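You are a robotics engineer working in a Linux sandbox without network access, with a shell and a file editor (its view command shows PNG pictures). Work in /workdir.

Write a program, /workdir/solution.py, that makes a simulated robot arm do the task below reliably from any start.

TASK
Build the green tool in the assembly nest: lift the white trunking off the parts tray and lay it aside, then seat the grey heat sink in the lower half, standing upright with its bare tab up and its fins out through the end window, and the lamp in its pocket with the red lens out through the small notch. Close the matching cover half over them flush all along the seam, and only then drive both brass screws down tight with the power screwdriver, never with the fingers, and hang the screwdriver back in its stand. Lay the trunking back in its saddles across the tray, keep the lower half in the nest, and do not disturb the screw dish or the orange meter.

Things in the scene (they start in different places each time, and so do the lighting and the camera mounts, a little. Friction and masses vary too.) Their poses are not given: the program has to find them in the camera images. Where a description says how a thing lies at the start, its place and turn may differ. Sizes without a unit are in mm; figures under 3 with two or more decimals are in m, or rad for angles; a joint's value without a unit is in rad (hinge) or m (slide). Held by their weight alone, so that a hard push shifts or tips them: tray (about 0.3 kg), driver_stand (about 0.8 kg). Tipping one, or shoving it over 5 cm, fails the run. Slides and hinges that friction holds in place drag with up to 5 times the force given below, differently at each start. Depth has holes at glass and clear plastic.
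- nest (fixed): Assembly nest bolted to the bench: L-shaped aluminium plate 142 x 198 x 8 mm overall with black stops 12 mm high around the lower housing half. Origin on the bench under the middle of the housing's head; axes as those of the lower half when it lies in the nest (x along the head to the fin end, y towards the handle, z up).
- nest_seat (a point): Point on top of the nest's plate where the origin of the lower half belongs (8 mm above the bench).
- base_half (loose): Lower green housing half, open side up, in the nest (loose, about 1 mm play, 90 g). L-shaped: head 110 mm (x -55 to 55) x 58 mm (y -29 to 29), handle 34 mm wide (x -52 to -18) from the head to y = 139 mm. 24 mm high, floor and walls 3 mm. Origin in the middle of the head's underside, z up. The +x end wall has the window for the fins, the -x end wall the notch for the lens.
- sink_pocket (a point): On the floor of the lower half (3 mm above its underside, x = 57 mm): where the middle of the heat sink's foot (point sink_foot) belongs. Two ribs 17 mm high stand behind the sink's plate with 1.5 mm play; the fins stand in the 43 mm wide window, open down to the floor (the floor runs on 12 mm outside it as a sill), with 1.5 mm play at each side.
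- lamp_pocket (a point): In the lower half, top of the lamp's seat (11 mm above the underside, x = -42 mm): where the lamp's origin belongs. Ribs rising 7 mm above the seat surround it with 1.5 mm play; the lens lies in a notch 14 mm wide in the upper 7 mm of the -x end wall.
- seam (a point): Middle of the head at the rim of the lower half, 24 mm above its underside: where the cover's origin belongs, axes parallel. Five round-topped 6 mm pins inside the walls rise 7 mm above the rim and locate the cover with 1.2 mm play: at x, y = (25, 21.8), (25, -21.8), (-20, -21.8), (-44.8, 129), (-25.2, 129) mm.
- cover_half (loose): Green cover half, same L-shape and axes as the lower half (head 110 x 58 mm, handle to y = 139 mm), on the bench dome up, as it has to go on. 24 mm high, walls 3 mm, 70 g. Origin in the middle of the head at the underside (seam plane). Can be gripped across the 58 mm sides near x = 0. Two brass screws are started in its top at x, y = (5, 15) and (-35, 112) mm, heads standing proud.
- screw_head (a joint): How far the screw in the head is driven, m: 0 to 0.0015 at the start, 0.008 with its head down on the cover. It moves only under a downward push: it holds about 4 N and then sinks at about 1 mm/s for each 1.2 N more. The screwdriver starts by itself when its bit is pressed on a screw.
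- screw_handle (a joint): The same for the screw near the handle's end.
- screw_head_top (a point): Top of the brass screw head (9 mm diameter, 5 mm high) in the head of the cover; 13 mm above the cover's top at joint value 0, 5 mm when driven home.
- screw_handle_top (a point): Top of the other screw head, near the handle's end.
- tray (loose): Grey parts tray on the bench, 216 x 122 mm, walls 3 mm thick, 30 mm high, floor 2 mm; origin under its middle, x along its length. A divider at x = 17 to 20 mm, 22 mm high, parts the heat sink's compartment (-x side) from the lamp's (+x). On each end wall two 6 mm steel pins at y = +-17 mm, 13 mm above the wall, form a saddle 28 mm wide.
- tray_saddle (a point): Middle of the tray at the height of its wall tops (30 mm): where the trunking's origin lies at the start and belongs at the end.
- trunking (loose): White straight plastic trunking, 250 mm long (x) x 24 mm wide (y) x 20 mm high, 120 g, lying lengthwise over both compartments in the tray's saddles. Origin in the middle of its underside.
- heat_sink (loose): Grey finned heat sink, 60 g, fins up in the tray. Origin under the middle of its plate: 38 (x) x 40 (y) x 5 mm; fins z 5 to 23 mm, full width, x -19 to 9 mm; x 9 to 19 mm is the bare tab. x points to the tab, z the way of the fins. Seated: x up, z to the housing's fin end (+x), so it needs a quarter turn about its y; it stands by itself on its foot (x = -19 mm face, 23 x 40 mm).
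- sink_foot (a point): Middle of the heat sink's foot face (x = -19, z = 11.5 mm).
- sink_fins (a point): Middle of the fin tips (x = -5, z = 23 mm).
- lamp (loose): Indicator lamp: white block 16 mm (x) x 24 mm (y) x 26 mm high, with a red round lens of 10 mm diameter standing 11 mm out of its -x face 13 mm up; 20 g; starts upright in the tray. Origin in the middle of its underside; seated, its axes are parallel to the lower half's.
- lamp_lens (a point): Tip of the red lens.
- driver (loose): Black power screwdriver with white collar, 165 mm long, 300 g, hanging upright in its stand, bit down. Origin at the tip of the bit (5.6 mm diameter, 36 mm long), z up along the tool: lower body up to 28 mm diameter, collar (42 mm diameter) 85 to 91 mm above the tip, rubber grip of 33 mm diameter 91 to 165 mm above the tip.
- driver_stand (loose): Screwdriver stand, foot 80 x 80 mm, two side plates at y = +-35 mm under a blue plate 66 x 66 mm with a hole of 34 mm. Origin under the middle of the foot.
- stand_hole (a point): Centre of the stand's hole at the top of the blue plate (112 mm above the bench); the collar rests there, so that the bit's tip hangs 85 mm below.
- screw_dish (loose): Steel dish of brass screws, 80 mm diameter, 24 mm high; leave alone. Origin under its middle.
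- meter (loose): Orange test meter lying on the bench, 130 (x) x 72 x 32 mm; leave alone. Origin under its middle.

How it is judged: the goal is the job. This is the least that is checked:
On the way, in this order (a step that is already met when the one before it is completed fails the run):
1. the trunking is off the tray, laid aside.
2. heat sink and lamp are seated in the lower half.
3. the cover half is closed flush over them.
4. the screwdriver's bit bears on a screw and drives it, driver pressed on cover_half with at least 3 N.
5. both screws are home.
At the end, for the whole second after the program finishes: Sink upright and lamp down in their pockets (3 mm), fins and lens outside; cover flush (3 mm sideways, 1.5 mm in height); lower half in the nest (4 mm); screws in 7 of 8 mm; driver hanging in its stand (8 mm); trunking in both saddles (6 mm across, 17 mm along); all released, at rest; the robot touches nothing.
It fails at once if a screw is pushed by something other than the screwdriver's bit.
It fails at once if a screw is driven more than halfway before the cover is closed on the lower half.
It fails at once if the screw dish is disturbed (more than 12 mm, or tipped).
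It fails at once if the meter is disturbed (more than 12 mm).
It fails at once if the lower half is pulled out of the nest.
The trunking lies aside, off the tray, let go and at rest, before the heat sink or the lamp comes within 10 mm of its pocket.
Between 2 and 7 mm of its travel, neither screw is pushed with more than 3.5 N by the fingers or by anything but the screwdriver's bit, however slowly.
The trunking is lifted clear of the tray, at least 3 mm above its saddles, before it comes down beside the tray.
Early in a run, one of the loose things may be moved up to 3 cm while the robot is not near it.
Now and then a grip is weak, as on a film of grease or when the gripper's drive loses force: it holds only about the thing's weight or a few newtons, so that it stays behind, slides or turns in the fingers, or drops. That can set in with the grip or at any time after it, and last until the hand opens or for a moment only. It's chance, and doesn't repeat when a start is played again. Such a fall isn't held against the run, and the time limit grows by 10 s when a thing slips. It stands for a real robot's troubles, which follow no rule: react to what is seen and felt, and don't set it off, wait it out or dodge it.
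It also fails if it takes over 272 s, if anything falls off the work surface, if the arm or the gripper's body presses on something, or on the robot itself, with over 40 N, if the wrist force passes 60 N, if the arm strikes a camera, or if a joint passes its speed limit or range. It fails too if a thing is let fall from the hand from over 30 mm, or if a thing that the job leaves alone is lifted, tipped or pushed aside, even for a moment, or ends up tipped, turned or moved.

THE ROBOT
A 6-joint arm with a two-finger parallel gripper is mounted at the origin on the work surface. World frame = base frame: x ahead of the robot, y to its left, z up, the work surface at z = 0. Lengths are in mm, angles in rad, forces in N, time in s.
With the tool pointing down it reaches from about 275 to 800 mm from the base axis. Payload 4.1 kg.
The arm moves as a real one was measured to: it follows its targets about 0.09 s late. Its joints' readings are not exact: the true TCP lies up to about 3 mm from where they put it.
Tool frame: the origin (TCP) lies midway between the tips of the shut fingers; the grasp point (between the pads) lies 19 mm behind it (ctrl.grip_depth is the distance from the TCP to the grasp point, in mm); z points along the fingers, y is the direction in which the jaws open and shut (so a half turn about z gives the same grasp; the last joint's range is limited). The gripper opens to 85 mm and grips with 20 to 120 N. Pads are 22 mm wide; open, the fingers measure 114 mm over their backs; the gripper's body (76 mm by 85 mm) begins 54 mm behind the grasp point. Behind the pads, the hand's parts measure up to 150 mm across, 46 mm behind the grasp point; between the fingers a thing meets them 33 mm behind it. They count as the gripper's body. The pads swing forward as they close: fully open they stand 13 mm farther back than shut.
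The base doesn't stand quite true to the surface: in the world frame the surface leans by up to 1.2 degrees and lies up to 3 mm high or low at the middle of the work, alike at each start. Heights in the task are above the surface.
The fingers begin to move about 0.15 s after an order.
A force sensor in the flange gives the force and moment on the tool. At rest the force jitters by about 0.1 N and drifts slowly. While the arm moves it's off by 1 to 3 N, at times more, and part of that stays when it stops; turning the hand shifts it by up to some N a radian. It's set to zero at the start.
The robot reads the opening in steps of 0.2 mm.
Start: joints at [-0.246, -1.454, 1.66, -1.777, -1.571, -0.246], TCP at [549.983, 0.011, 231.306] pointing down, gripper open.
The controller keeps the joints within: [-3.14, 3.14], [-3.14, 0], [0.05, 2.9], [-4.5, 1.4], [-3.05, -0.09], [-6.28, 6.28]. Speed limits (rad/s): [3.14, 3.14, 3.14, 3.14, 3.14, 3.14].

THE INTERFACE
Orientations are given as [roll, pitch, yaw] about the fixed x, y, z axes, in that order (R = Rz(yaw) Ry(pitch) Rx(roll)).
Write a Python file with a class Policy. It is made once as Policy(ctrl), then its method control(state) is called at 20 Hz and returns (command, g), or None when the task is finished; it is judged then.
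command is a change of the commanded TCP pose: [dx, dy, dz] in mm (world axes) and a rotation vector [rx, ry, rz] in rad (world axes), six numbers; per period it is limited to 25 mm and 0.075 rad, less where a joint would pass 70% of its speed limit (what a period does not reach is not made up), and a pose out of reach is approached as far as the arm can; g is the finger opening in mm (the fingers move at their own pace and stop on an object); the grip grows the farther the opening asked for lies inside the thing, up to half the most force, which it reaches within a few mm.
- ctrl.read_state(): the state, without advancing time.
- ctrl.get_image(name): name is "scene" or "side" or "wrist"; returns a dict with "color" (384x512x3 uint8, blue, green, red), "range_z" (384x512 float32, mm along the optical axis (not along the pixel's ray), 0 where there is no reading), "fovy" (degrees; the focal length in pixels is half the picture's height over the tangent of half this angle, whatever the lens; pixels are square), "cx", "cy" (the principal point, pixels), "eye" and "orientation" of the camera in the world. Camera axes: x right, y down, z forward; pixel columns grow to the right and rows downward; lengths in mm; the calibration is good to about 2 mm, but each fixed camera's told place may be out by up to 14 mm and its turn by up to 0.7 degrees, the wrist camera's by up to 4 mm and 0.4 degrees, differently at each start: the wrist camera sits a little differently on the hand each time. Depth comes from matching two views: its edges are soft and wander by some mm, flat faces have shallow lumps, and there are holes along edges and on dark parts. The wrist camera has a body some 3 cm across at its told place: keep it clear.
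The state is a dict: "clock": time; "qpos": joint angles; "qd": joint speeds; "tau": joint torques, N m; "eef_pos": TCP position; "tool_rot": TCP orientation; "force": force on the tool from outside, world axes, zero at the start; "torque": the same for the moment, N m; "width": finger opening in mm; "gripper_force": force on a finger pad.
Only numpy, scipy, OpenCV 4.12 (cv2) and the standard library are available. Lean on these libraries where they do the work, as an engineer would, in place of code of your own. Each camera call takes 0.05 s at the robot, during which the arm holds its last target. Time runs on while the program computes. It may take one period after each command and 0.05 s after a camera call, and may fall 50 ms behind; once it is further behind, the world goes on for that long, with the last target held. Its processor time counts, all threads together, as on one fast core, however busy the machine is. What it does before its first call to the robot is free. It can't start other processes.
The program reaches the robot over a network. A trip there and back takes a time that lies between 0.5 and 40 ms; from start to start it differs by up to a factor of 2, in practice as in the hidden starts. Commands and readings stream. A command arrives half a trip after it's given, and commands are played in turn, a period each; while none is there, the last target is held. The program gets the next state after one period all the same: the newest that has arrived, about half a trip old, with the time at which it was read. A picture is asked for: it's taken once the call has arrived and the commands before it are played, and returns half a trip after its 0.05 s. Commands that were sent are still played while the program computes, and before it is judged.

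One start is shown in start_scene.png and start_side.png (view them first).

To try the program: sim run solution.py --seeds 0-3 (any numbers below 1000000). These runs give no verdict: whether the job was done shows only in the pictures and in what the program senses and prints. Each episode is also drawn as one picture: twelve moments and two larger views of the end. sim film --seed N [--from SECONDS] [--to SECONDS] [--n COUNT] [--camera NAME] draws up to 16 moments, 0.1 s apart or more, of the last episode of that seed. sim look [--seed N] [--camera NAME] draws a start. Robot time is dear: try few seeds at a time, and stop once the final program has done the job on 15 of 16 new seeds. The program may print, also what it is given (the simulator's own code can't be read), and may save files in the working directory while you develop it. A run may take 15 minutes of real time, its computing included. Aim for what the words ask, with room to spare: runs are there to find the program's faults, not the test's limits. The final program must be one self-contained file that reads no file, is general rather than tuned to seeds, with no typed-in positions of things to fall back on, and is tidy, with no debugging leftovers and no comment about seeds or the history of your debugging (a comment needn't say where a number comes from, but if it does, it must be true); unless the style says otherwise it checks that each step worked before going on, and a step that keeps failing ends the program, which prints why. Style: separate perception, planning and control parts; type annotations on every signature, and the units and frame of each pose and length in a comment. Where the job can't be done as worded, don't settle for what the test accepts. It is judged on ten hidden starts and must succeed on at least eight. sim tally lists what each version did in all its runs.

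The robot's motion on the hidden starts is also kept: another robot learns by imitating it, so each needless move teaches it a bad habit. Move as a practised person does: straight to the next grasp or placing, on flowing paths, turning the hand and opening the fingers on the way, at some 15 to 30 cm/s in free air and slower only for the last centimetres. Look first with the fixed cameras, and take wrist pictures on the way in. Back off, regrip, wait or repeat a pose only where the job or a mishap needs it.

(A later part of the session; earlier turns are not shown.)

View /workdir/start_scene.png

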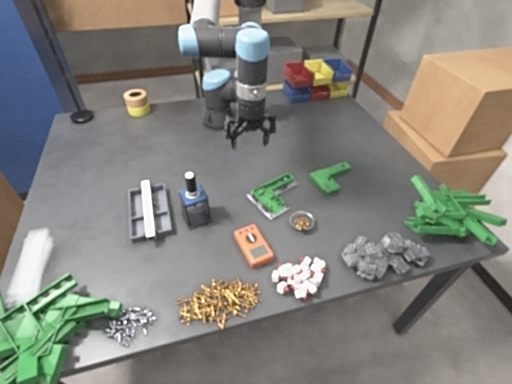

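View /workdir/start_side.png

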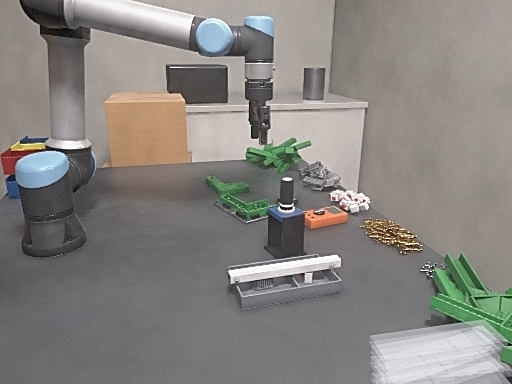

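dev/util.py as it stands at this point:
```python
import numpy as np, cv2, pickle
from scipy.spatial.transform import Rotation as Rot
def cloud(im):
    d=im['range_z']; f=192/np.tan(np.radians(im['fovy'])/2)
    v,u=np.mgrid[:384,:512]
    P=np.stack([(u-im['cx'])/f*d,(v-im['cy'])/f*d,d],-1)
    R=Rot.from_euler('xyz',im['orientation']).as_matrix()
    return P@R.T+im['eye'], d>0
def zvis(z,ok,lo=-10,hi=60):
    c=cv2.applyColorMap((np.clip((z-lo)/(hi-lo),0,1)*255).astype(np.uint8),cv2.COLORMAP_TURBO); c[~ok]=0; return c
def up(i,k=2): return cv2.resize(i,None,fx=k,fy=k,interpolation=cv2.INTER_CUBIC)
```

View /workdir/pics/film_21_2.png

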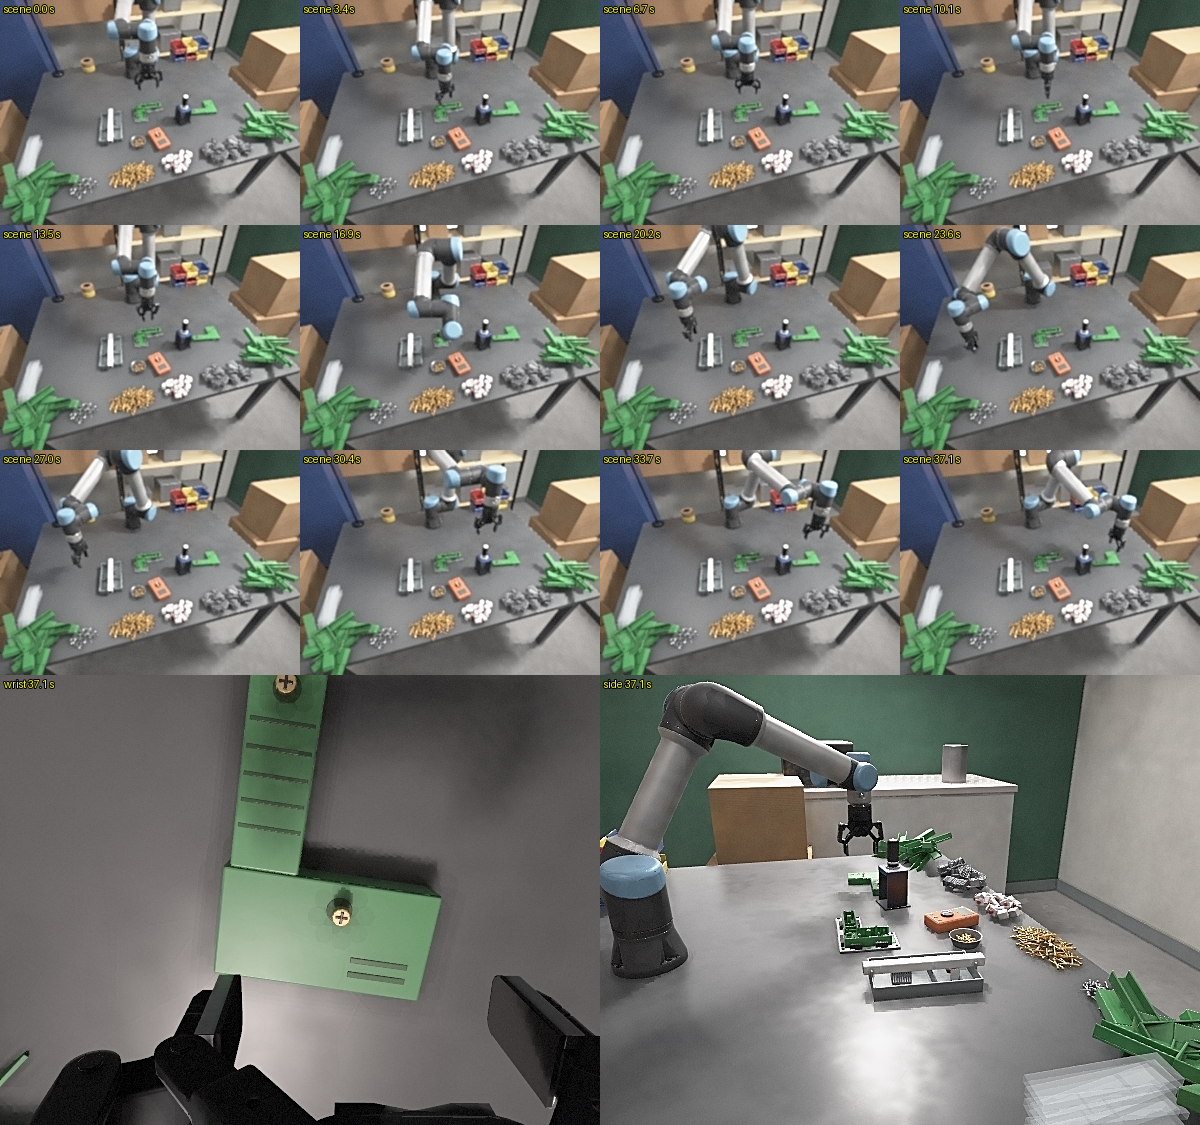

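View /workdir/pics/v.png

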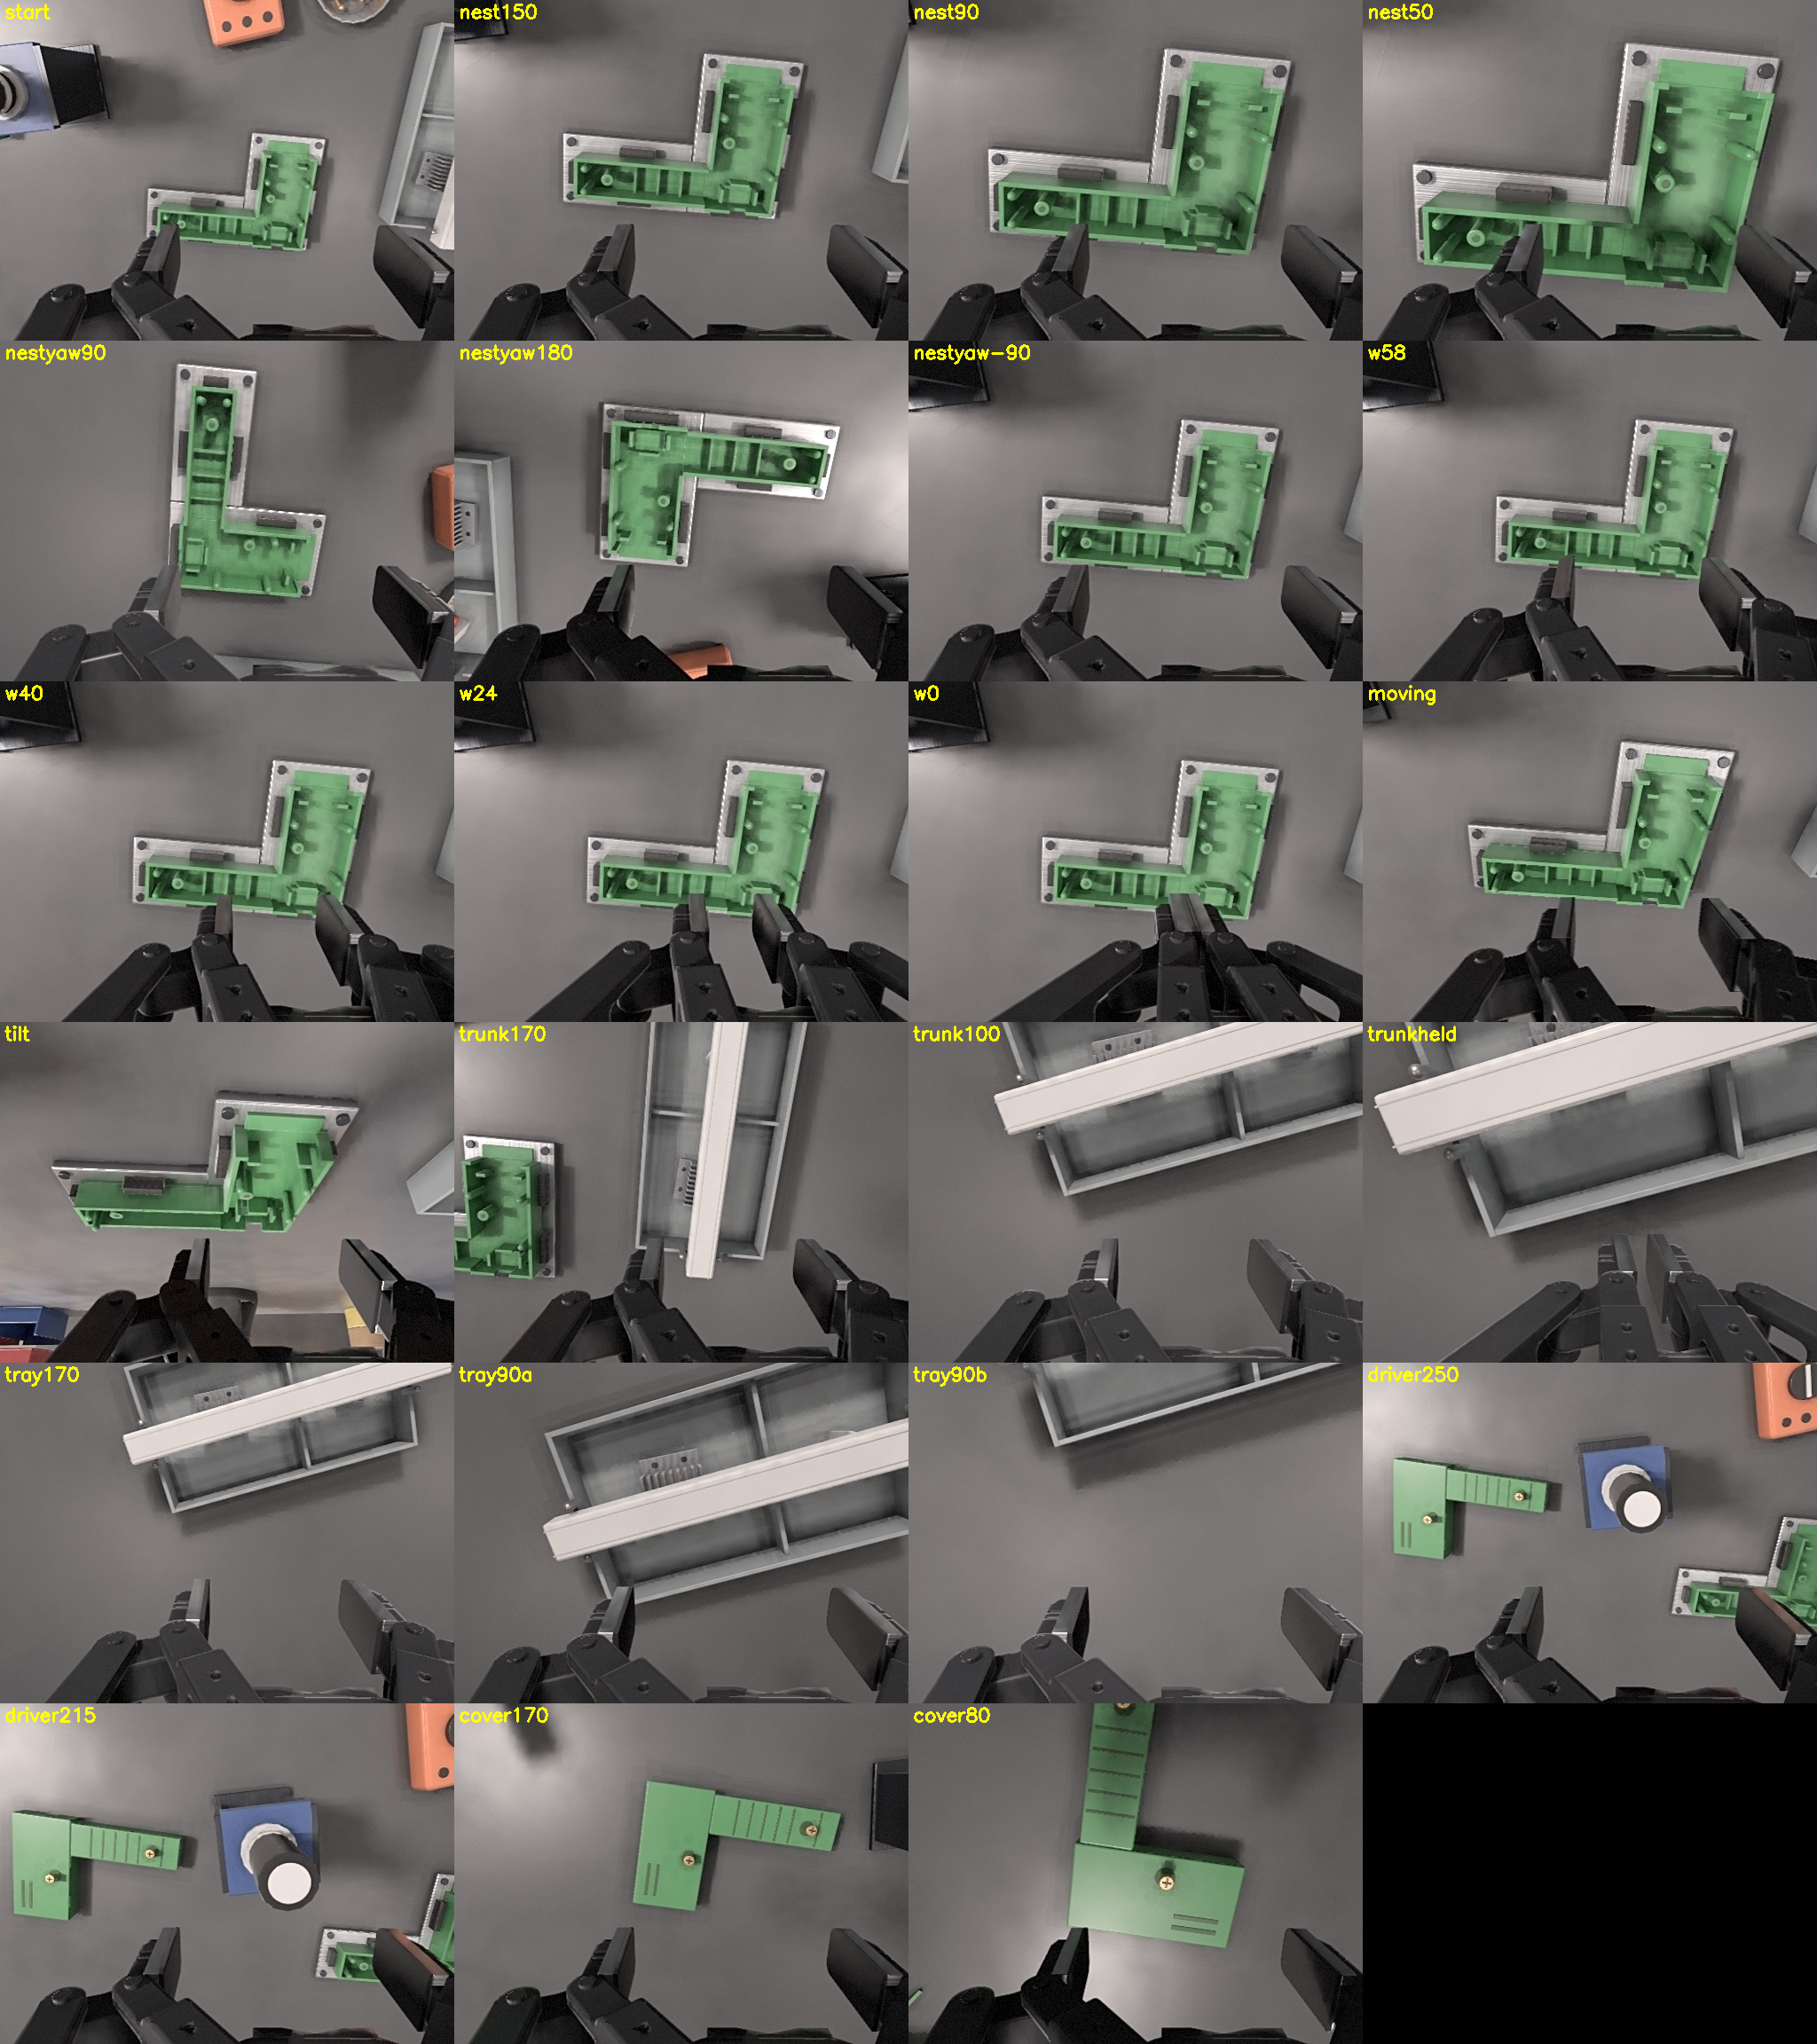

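```bash
cd /workdir; cat > dev/v4.py <<'E'
import sys; sys.path.insert(0,'dev')
from util import *
np.set_printoptions(precision=3,suppress=True,linewidth=170)
pics,log=pickle.load(open('data/explore.pkl','rb'))
def plane(P):
    c=np.array([0,0,np.median(P[:,2])])
    for t in (15,8,4,2.5,2,2):
        r=P[:,2]-(P[:,:2]@c[:2]+c[2]); m=abs(r)<t
        c=np.linalg.lstsq(np.c_[P[m,:2],np.ones(m.sum())],P[m,2],rcond=None)[0]
    return c,r[m].std()
for im in pics[2:]:
    P,ok=cloud(im); Q=P[ok&(abs(P[...,2])<25)][::5]; c,sd=plane(Q)
    st=im['st']; Rt=Rot.from_euler('xyz',st['tool_rot']); 
    print('%-11s'%im['tag'],'slope deg',np.degrees(c[:2]),'z under %.2f z550 %.2f sd %.2f'%(c@[*st['eef_pos'][:2],1],c@[550,0,1],sd),'cam',Rt.inv().apply(im['eye']-st['eef_pos']),(Rt.inv()*Rot.from_euler('xyz',im['orientation'])).as_euler('xyz'),'dt %.3f'%(st['clock']-im['st0']['clock']),st['width'])
p=log[0][0]['eef_pos'].copy()
for i,(st,c,g) in enumerate(log[:70]):
    print('%.3f'%st['clock'],p-st['eef_pos'],st['force'],st['torque'])
    p+=c[:3]
for i,(st,c,g) in enumerate(log):
    if 8.5<st['clock']<13 or 19<st['clock']<21.5: print('%.2f'%st['clock'],g,st['width'],round(st['gripper_force'],1),end=' | ')
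t={im['tag']:im for im in pics}
rows=[]
for n in ('nest50','tray90a'):
    P,ok=cloud(t[n]); rows.append(np.hstack([t[n]['color'],zvis(P[...,2],ok,-5,50)]))
cv2.imwrite('pics/v.png',up(np.vstack(rows),2))
E
python3 dev/v4.py
```

View /workdir/pics/v.png

```text
start       slope deg [-0.307  0.525] z under 2.34 z550 2.34 sd 0.80 cam [  69.411  -22.065 -142.193] [-0.276 -0.001  1.57 ] dt 0.167 85.34
nest150     slope deg [-0.313  0.547] z under 2.43 z550 2.09 sd 0.70 cam [  69.407  -22.04  -142.196] [-0.276 -0.001  1.57 ] dt 0.067 85.0
nest90      slope deg [-0.328  0.545] z under 2.15 z550 1.78 sd 0.67 cam [  69.403  -22.048 -142.14 ] [-0.276 -0.001  1.57 ] dt 0.058 85.0
nest50      slope deg [-0.326  0.537] z under 1.95 z550 1.59 sd 0.66 cam [  69.389  -22.054 -142.15 ] [-0.276 -0.001  1.57 ] dt 0.058 85.0
nestyaw90   slope deg [-0.191  0.699] z under 2.53 z550 2.21 sd 0.71 cam [  69.393  -22.04  -142.189] [-0.276 -0.001  1.57 ] dt 0.067 85.0
nestyaw180  slope deg [-0.294  0.772] z under 2.54 z550 2.10 sd 0.76 cam [  69.405  -22.063 -142.175] [-0.276 -0.001  1.57 ] dt 0.058 85.0
nestyaw-90  slope deg [-0.319  0.552] z under 2.49 z550 2.05 sd 0.71 cam [  69.395  -22.045 -142.158] [-0.276 -0.001  1.57 ] dt 0.058 85.0
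w58         slope deg [-0.318  0.552] z under 2.48 z550 2.05 sd 0.70 cam [  69.405  -22.058 -142.169] [-0.276 -0.001  1.57 ] dt 0.067 57.970000000000006
w40         slope deg [-0.321  0.547] z under 2.50 z550 2.07 sd 0.70 cam [  69.407  -22.046 -142.17 ] [-0.276 -0.001  1.57 ] dt 0.058 39.95
w24         slope deg [-0.323  0.549] z under 2.49 z550 2.06 sd 0.71 cam [  69.407  -22.046 -142.18 ] [-0.276 -0.001  1.57 ] dt 0.067 23.970000000000002
w0          slope deg [-0.333  0.545] z under 2.49 z550 2.05 sd 0.70 cam [  69.41   -22.061 -142.176] [-0.276 -0.001  1.57 ] dt 0.058 0.0
moving      slope deg [-0.333  0.649] z under 2.53 z550 2.41 sd 0.67 cam [  58.71   -24.772 -147.586] [-0.231 -0.001  1.57 ] dt 0.058 60.010000000000005
tilt        slope deg [-0.311  0.784] z under 3.06 z550 3.48 sd 0.65 cam [  69.437  -22.056 -142.15 ] [-0.276 -0.001  1.57 ] dt 0.067 60.010000000000005
trunk170    slope deg [-0.229  0.473] z under 0.00 z550 1.79 sd 0.86 cam [  69.402  -22.032 -142.176] [-0.276 -0.001  1.57 ] dt 0.058 60.010000000000005
trunk100    slope deg [0.055 0.868] z under -0.76 z550 4.09 sd 0.87 cam [  69.407  -22.052 -142.164] [-0.276 -0.001  1.57 ] dt 0.058 60.010000000000005
trunkheld   slope deg [0.171 1.295] z under -0.96 z550 6.35 sd 0.86 cam [  69.409  -22.049 -142.174] [-0.276 -0.001  1.57 ] dt 0.067 10.030000000000001
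tray170     slope deg [-0.081  0.698] z under -0.66 z550 3.13 sd 0.84 cam [  69.425  -22.061 -142.186] [-0.276 -0.001  1.57 ] dt 0.058 60.010000000000005
tray90a     slope deg [0.191 0.809] z under -0.17 z550 3.75 sd 0.91 cam [  69.421  -22.05  -142.146] [-0.276 -0.001  1.57 ] dt 0.058 85.0
tray90b     slope deg [-0.135  0.633] z under -1.63 z550 2.33 sd 0.73 cam [  69.376  -22.057 -142.148] [-0.276 -0.001  1.57 ] dt 0.067 85.0
driver250   slope deg [-0.341  0.606] z under 4.39 z550 2.40 sd 0.78 cam [  69.394  -22.076 -142.136] [-0.276 -0.001  1.57 ] dt 0.058 85.0
driver215   slope deg [-0.339  0.611] z under 4.22 z550 2.27 sd 0.75 cam [  69.404  -22.065 -142.162] [-0.276 -0.001  1.57 ] dt 0.058 85.0
cover170    slope deg [-0.366  0.641] z under 6.43 z550 2.13 sd 0.72 cam [  69.416  -22.047 -142.155] [-0.276 -0.001  1.57 ] dt 0.067 85.0
cover80     slope deg [-0.517  0.778] z under 6.38 z550 0.84 sd 0.66 cam [  69.406  -22.066 -142.168] [-0.276 -0.001  1.57 ] dt 0.058 85.0
0.000 [0. 0. 0.] [0. 0. 0.] [-0.     0.002  0.001]
0.217 [-1.538 -0.147 -1.574] [0.417 0.226 0.538] [ 0.005 -0.05  -0.013]
0.267 [-5.135 -0.575 -5.198] [ 1.303 -0.257  0.85 ] [ 0.009 -0.137 -0.002]
0.317 [-9.236 -1.028 -9.321] [1.453 0.222 0.789] [ 0.015 -0.144  0.001]
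0.367 [-12.663  -1.441 -12.764] [ 0.91  -0.267  1.   ] [ 0.026 -0.14   0.013]
0.417 [-15.167  -1.742 -15.249] [ 1.193  0.006 -0.05 ] [ 0.024 -0.097 -0.01 ]
0.467 [-16.693  -1.924 -16.781] [ 1.492 -0.013  0.086] [ 0.021 -0.063  0.007]
0.517 [-17.235  -2.    -17.35 ] [ 0.124 -0.97  -0.29 ] [ 0.022 -0.013  0.014]
0.567 [-16.823  -1.955 -16.944] [0.242 0.486 0.065] [-0.003  0.01   0.005]
0.617 [-15.407  -1.816 -15.543] [ 0.18   0.576 -0.602] [-0.016  0.055  0.028]
0.667 [-13.013  -1.577 -13.166] [-0.323  0.495 -0.948] [0.008 0.086 0.008]
0.717 [-9.654 -1.217 -9.801] [-0.406 -0.554 -0.36 ] [-0.016  0.129  0.016]
0.767 [-5.302 -0.716 -5.448] [-1.125 -1.113 -1.616] [-0.013  0.18  -0.009]
0.817 [-1.725 -0.335 -1.871] [-0.652 -0.303 -0.677] [-0.005  0.156  0.015]
0.867 [-0.31  -0.127 -0.431] [-0.63  -0.713 -0.373] [-0.004  0.074  0.   ]
0.917 [-0.058  0.008 -0.149] [-0.325 -0.865 -0.222] [0.003 0.024 0.001]
0.967 [ 0.007  0.013 -0.058] [-0.285 -0.29   0.193] [-0.014  0.002  0.026]
1.017 [ 0.004  0.015 -0.038] [ 0.202 -0.438  0.325] [-0.01   0.019 -0.003]
1.133 [-0.056  0.037 -3.271] [-0.084 -0.683  1.183] [-0.018  0.022  0.009]
1.183 [ -0.18    0.056 -10.194] [-0.527 -0.753  2.059] [ 0.013  0.012 -0.005]
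1.233 [ -0.477   0.141 -16.942] [-0.677  0.028  3.07 ] [-0.024 -0.    -0.027]
1.283 [ -0.569   0.165 -20.768] [ 0.051 -1.387  1.509] [0.009 0.003 0.01 ]
1.333 [ -0.475   0.127 -21.028] [ 0.261 -0.871 -0.631] [-0.002  0.002  0.018]
1.383 [ -0.247   0.07  -17.596] [ 0.579 -0.327 -1.785] [-0.008  0.005  0.009]
1.433 [  0.068   0.    -10.476] [ 0.701 -1.018 -2.826] [ 0.011 -0.004  0.008]
1.483 [ 0.406 -0.091 -3.592] [ 0.338 -0.829 -2.96 ] [ 0.02   0.018 -0.008]
1.533 [ 0.447 -0.087 -0.705] [ 0.213 -0.384 -1.412] [-0.011  0.009 -0.001]
1.583 [ 0.23  -0.038 -0.028] [-0.158 -0.647  0.124] [-0.005 -0.008 -0.007]
1.633 [0.092 0.003 0.071] [-0.034 -0.712  0.348] [ 0.005 -0.003 -0.006]
1.683 [0.033 0.001 0.053] [-0.294 -0.725  0.234] [ 0.002 -0.002  0.008]
1.792 [-0.016  0.024 -2.155] [-0.421 -0.618  0.575] [ 0.007  0.008 -0.005]
1.842 [-0.155  0.055 -6.834] [ 0.165 -0.469  1.059] [ 0.026  0.011 -0.003]
1.892 [ -0.319   0.083 -11.266] [-0.198 -0.344  2.071] [-0.008 -0.005 -0.001]
1.942 [ -0.381   0.112 -13.864] [-0.606 -0.032  1.128] [0.003 0.008 0.005]
1.992 [ -0.305   0.079 -14.032] [-0.501  0.189 -0.077] [ 0.004 -0.006 -0.008]
2.042 [ -0.147   0.064 -11.755] [ 0.119 -0.965 -0.593] [ 0.02  -0.008  0.001]
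2.092 [ 0.073  0.01  -7.003] [-0.206 -0.597 -1.464] [ 0.013  0.003 -0.005]
2.142 [ 0.302 -0.061 -2.4  ] [-0.142 -0.541 -1.25 ] [-0.004 -0.004 -0.005]
2.192 [ 0.241 -0.036 -0.561] [-0.153 -0.409  0.161] [-0.009 -0.015 -0.014]
2.242 [ 0.167 -0.029 -0.014] [-0.645 -0.07   0.237] [-0.003  0.014 -0.018]
2.292 [ 0.095 -0.026  0.076] [-0.216 -0.035  0.604] [-0.004 -0.011 -0.004]
2.342 [0.025 0.    0.03 ] [-0.589 -0.152  0.749] [-0.012 -0.011 -0.009]
2.450 [0.035 0.031 0.15 ] [-0.279 -0.243  0.624] [-0.009  0.005 -0.024]
2.500 [0.108 0.096 0.487] [-0.503 -0.238  0.206] [-0.005  0.    -0.002]
2.550 [0.217 0.144 0.939] [-0.473 -0.158 -0.119] [-0.013 -0.    -0.004]
2.600 [0.296 0.274 1.397] [-0.138 -0.46   0.305] [-0.011  0.005 -0.003]
2.650 [0.395 0.367 1.835] [ 0.208 -0.301 -0.218] [-0.003  0.007  0.013]
2.700 [0.465 0.447 2.246] [-0.118 -0.891  0.623] [-0.013 -0.007 -0.007]
2.750 [0.557 0.523 2.647] [ 0.659  0.491 -0.369] [-0.016  0.01   0.007]
2.800 [0.616 0.611 3.009] [-0.125 -0.138 -0.658] [0.006 0.01  0.007]
2.850 [0.692 0.679 3.359] [-0.636 -0.001 -0.855] [ 0.007 -0.013 -0.018]
2.900 [0.751 0.741 3.682] [-0.429  0.479 -1.093] [0.008 0.    0.008]
2.950 [0.817 0.803 3.987] [-0.103 -0.524 -0.542] [0.006 0.009 0.   ]
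3.000 [0.871 0.863 4.262] [ 0.279 -0.561  0.216] [ 0.007 -0.013 -0.003]
3.050 [0.913 0.911 4.52 ] [-0.104 -0.934 -0.105] [-0.    -0.003 -0.014]
3.100 [0.944 0.97  4.721] [ 0.402  0.107 -0.711] [ 0.003 -0.005  0.002]
3.150 [0.987 1.004 4.954] [ 1.103 -0.128  0.232] [-0.005  0.008  0.003]
3.200 [1.025 1.049 5.132] [-0.253 -0.215 -0.092] [ 0.02   0.003 -0.002]
3.250 [1.05  1.074 5.282] [ 0.111 -0.271 -0.205] [-0.014  0.014  0.011]
3.300 [1.088 1.123 5.436] [ 0.361 -0.42   0.13 ] [-0.    -0.015  0.022]
3.350 [1.112 1.114 5.569] [ 1.168 -0.342  0.107] [-0.006  0.015  0.031]
3.400 [1.117 1.141 5.64 ] [ 0.523  0.519 -0.371] [-0.003 -0.001  0.023]
3.450 [1.143 1.159 5.722] [-0.274  1.066 -0.355] [0.01  0.008 0.006]
3.500 [1.127 1.185 5.741] [ 0.129 -0.095  0.073] [ 0.007 -0.002 -0.002]
3.550 [1.129 1.175 5.768] [ 0.494  0.837 -0.037] [-0.013 -0.001  0.001]
3.600 [1.144 1.176 5.793] [0.236 0.36  0.375] [-0.014  0.004  0.013]
3.650 [1.126 1.163 5.748] [-0.054  0.2   -0.611] [0.008 0.006 0.028]
3.700 [1.106 1.17  5.701] [-0.036  0.442  0.122] [ 0.006 -0.008  0.004]
3.750 [1.101 1.146 5.646] [-0.854  1.159  0.645] [-0.019 -0.009  0.002]
3.800 [1.096 1.13  5.563] [0.084 1.471 0.897] [-0.018 -0.006  0.008]
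8.53 85 85.0 0.0 | 8.57 85 85.0 0.0 | 8.62 85 85.0 0.0 | 8.68 85 85.0 0.0 | 8.72 85 85.0 0.0 | 8.78 85 85.0 0.0 | 8.82 85 85.0 0.0 | 8.88 85 85.0 0.0 | 8.93 85 85.0 0.0 | 8.97 85 85.0 0.0 | 9.03 85 85.0 0.0 | 9.07 85 85.0 0.0 | 9.12 85 85.0 0.0 | 9.18 85 85.0 0.0 | 9.22 85 85.0 0.0 | 9.28 85 85.0 0.0 | 9.32 85 85.0 0.0 | 9.38 85 85.0 0.0 | 9.43 85 85.0 0.0 | 9.47 85 85.0 0.0 | 9.53 85 85.0 0.0 | 9.57 85 85.0 0.0 | 9.62 85 85.0 0.0 | 9.68 85 85.0 0.0 | 9.72 85 85.0 0.0 | 9.78 85 85.0 0.0 | 9.82 85 85.0 0.0 | 9.88 85 85.0 0.0 | 9.93 85 85.0 0.0 | 9.97 85 85.0 0.0 | 10.03 85 85.0 0.0 | 10.07 85 85.0 0.0 | 10.12 85 85.0 0.0 | 10.18 85 85.0 0.0 | 10.22 85 85.0 0.0 | 10.28 85 85.0 0.0 | 10.32 85 85.0 0.0 | 10.38 85 85.0 0.0 | 10.43 85 85.0 0.0 | 10.47 85 85.0 0.0 | 10.53 85 85.0 0.0 | 10.57 85 85.0 0.0 | 10.62 85 85.0 0.0 | 10.68 85 85.0 0.0 | 10.72 85 85.0 0.0 | 10.78 85 85.0 0.0 | 10.82 85 85.0 0.0 | 10.88 85 85.0 0.0 | 10.93 85 85.0 0.0 | 10.97 85 85.0 0.0 | 11.03 85 85.0 0.0 | 11.07 85 85.0 0.0 | 11.12 85 85.0 0.0 | 11.18 85 85.0 0.0 | 11.22 85 85.0 0.0 | 11.28 85 85.0 0.0 | 11.32 85 85.0 0.0 | 11.38 85 85.0 0.0 | 11.43 85 85.0 0.0 | 11.47 85 85.0 0.0 | 11.53 85 85.0 0.0 | 11.57 85 85.0 0.0 | 11.62 85 85.0 0.0 | 11.68 85 85.0 0.0 | 11.72 85 85.0 0.0 | 11.78 85 85.0 0.0 | 11.82 85 85.0 0.0 | 11.88 85 85.0 0.0 | 11.93 85 85.0 0.0 | 11.97 85 85.0 0.0 | 12.03 85 85.0 0.0 | 12.07 85 85.0 0.0 | 12.12 85 85.0 0.0 | 12.18 85 85.0 0.0 | 12.22 85 85.0 0.0 | 12.28 58 85.0 0.0 | 12.38 58 85.0 0.0 | 12.43 58 85.0 0.0 | 12.48 58 85.0 0.0 | 12.53 58 80.58000000000001 0.0 | 12.58 58 73.95 0.0 | 12.63 58 66.98000000000002 0.0 | 12.68 58 59.84 0.0 | 12.73 58 57.970000000000006 0.0 | 12.78 58 57.970000000000006 0.0 | 12.83 58 57.970000000000006 0.0 | 12.88 58 57.970000000000006 0.0 | 12.93 58 57.970000000000006 0.0 | 12.98 58 57.970000000000006 0.0 | 19.02 60 60.010000000000005 0.0 | 19.07 60 60.010000000000005 0.0 | 19.12 60 60.010000000000005 0.0 | 19.17 60 60.010000000000005 0.0 | 19.22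 60 60.010000000000005 0.0 | 19.27 60 60.010000000000005 0.0 | 19.32 60 60.010000000000005 0.0 | 19.37 60 60.010000000000005 0.0 | 19.42 60 60.010000000000005 0.0 | 19.47 60 60.010000000000005 0.0 | 19.52 60 60.010000000000005 0.0 | 19.57 60 60.010000000000005 0.0 | 19.62 60 60.010000000000005 0.0 | 19.67 60 60.010000000000005 0.0 | 19.72 60 60.010000000000005 0.0 | 19.77 60 60.010000000000005 0.0 | 19.82 60 60.010000000000005 0.0 | 19.87 60 60.010000000000005 0.0 | 19.92 60 60.010000000000005 0.0 | 19.97 60 60.010000000000005 0.0 | 20.02 60 60.010000000000005 0.0 | 20.07 60 60.010000000000005 0.0 | 20.12 60 60.010000000000005 0.0 | 20.17 60 60.010000000000005 0.0 | 20.22 60 60.010000000000005 0.0 | 20.27 60 60.010000000000005 0.0 | 20.32 60 60.010000000000005 0.0 | 20.37 60 60.010000000000005 0.0 | 20.48 60 60.010000000000005 0.0 | 20.52 60 60.010000000000005 0.0 | 20.57 60 60.010000000000005 0.0 | 20.62 60 60.010000000000005 0.0 | 20.68 60 60.010000000000005 0.0 | 20.73 60 60.010000000000005 0.0 | 20.77 10 60.010000000000005 0.0 | 20.82 10 60.010000000000005 0.0 | 20.88 10 60.010000000000005 0.0 | 20.93 10 60.010000000000005 0.0 | 20.98 10 55.25000000000001 0.0 | 21.02 10 48.11 0.0 | 21.07 10 40.63 0.0 | 21.12 10 32.980000000000004 0.0 | 21.18 10 25.500000000000004 0.0 | 21.23 10 18.02 0.0 | 21.27 10 10.88 0.0 | 21.32 10 10.030000000000001 0.0 | 21.38 10 10.030000000000001 0.0 | 21.43 10 10.030000000000001 0.0 | 21.48 10 10.030000000000001 0.0 |
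```

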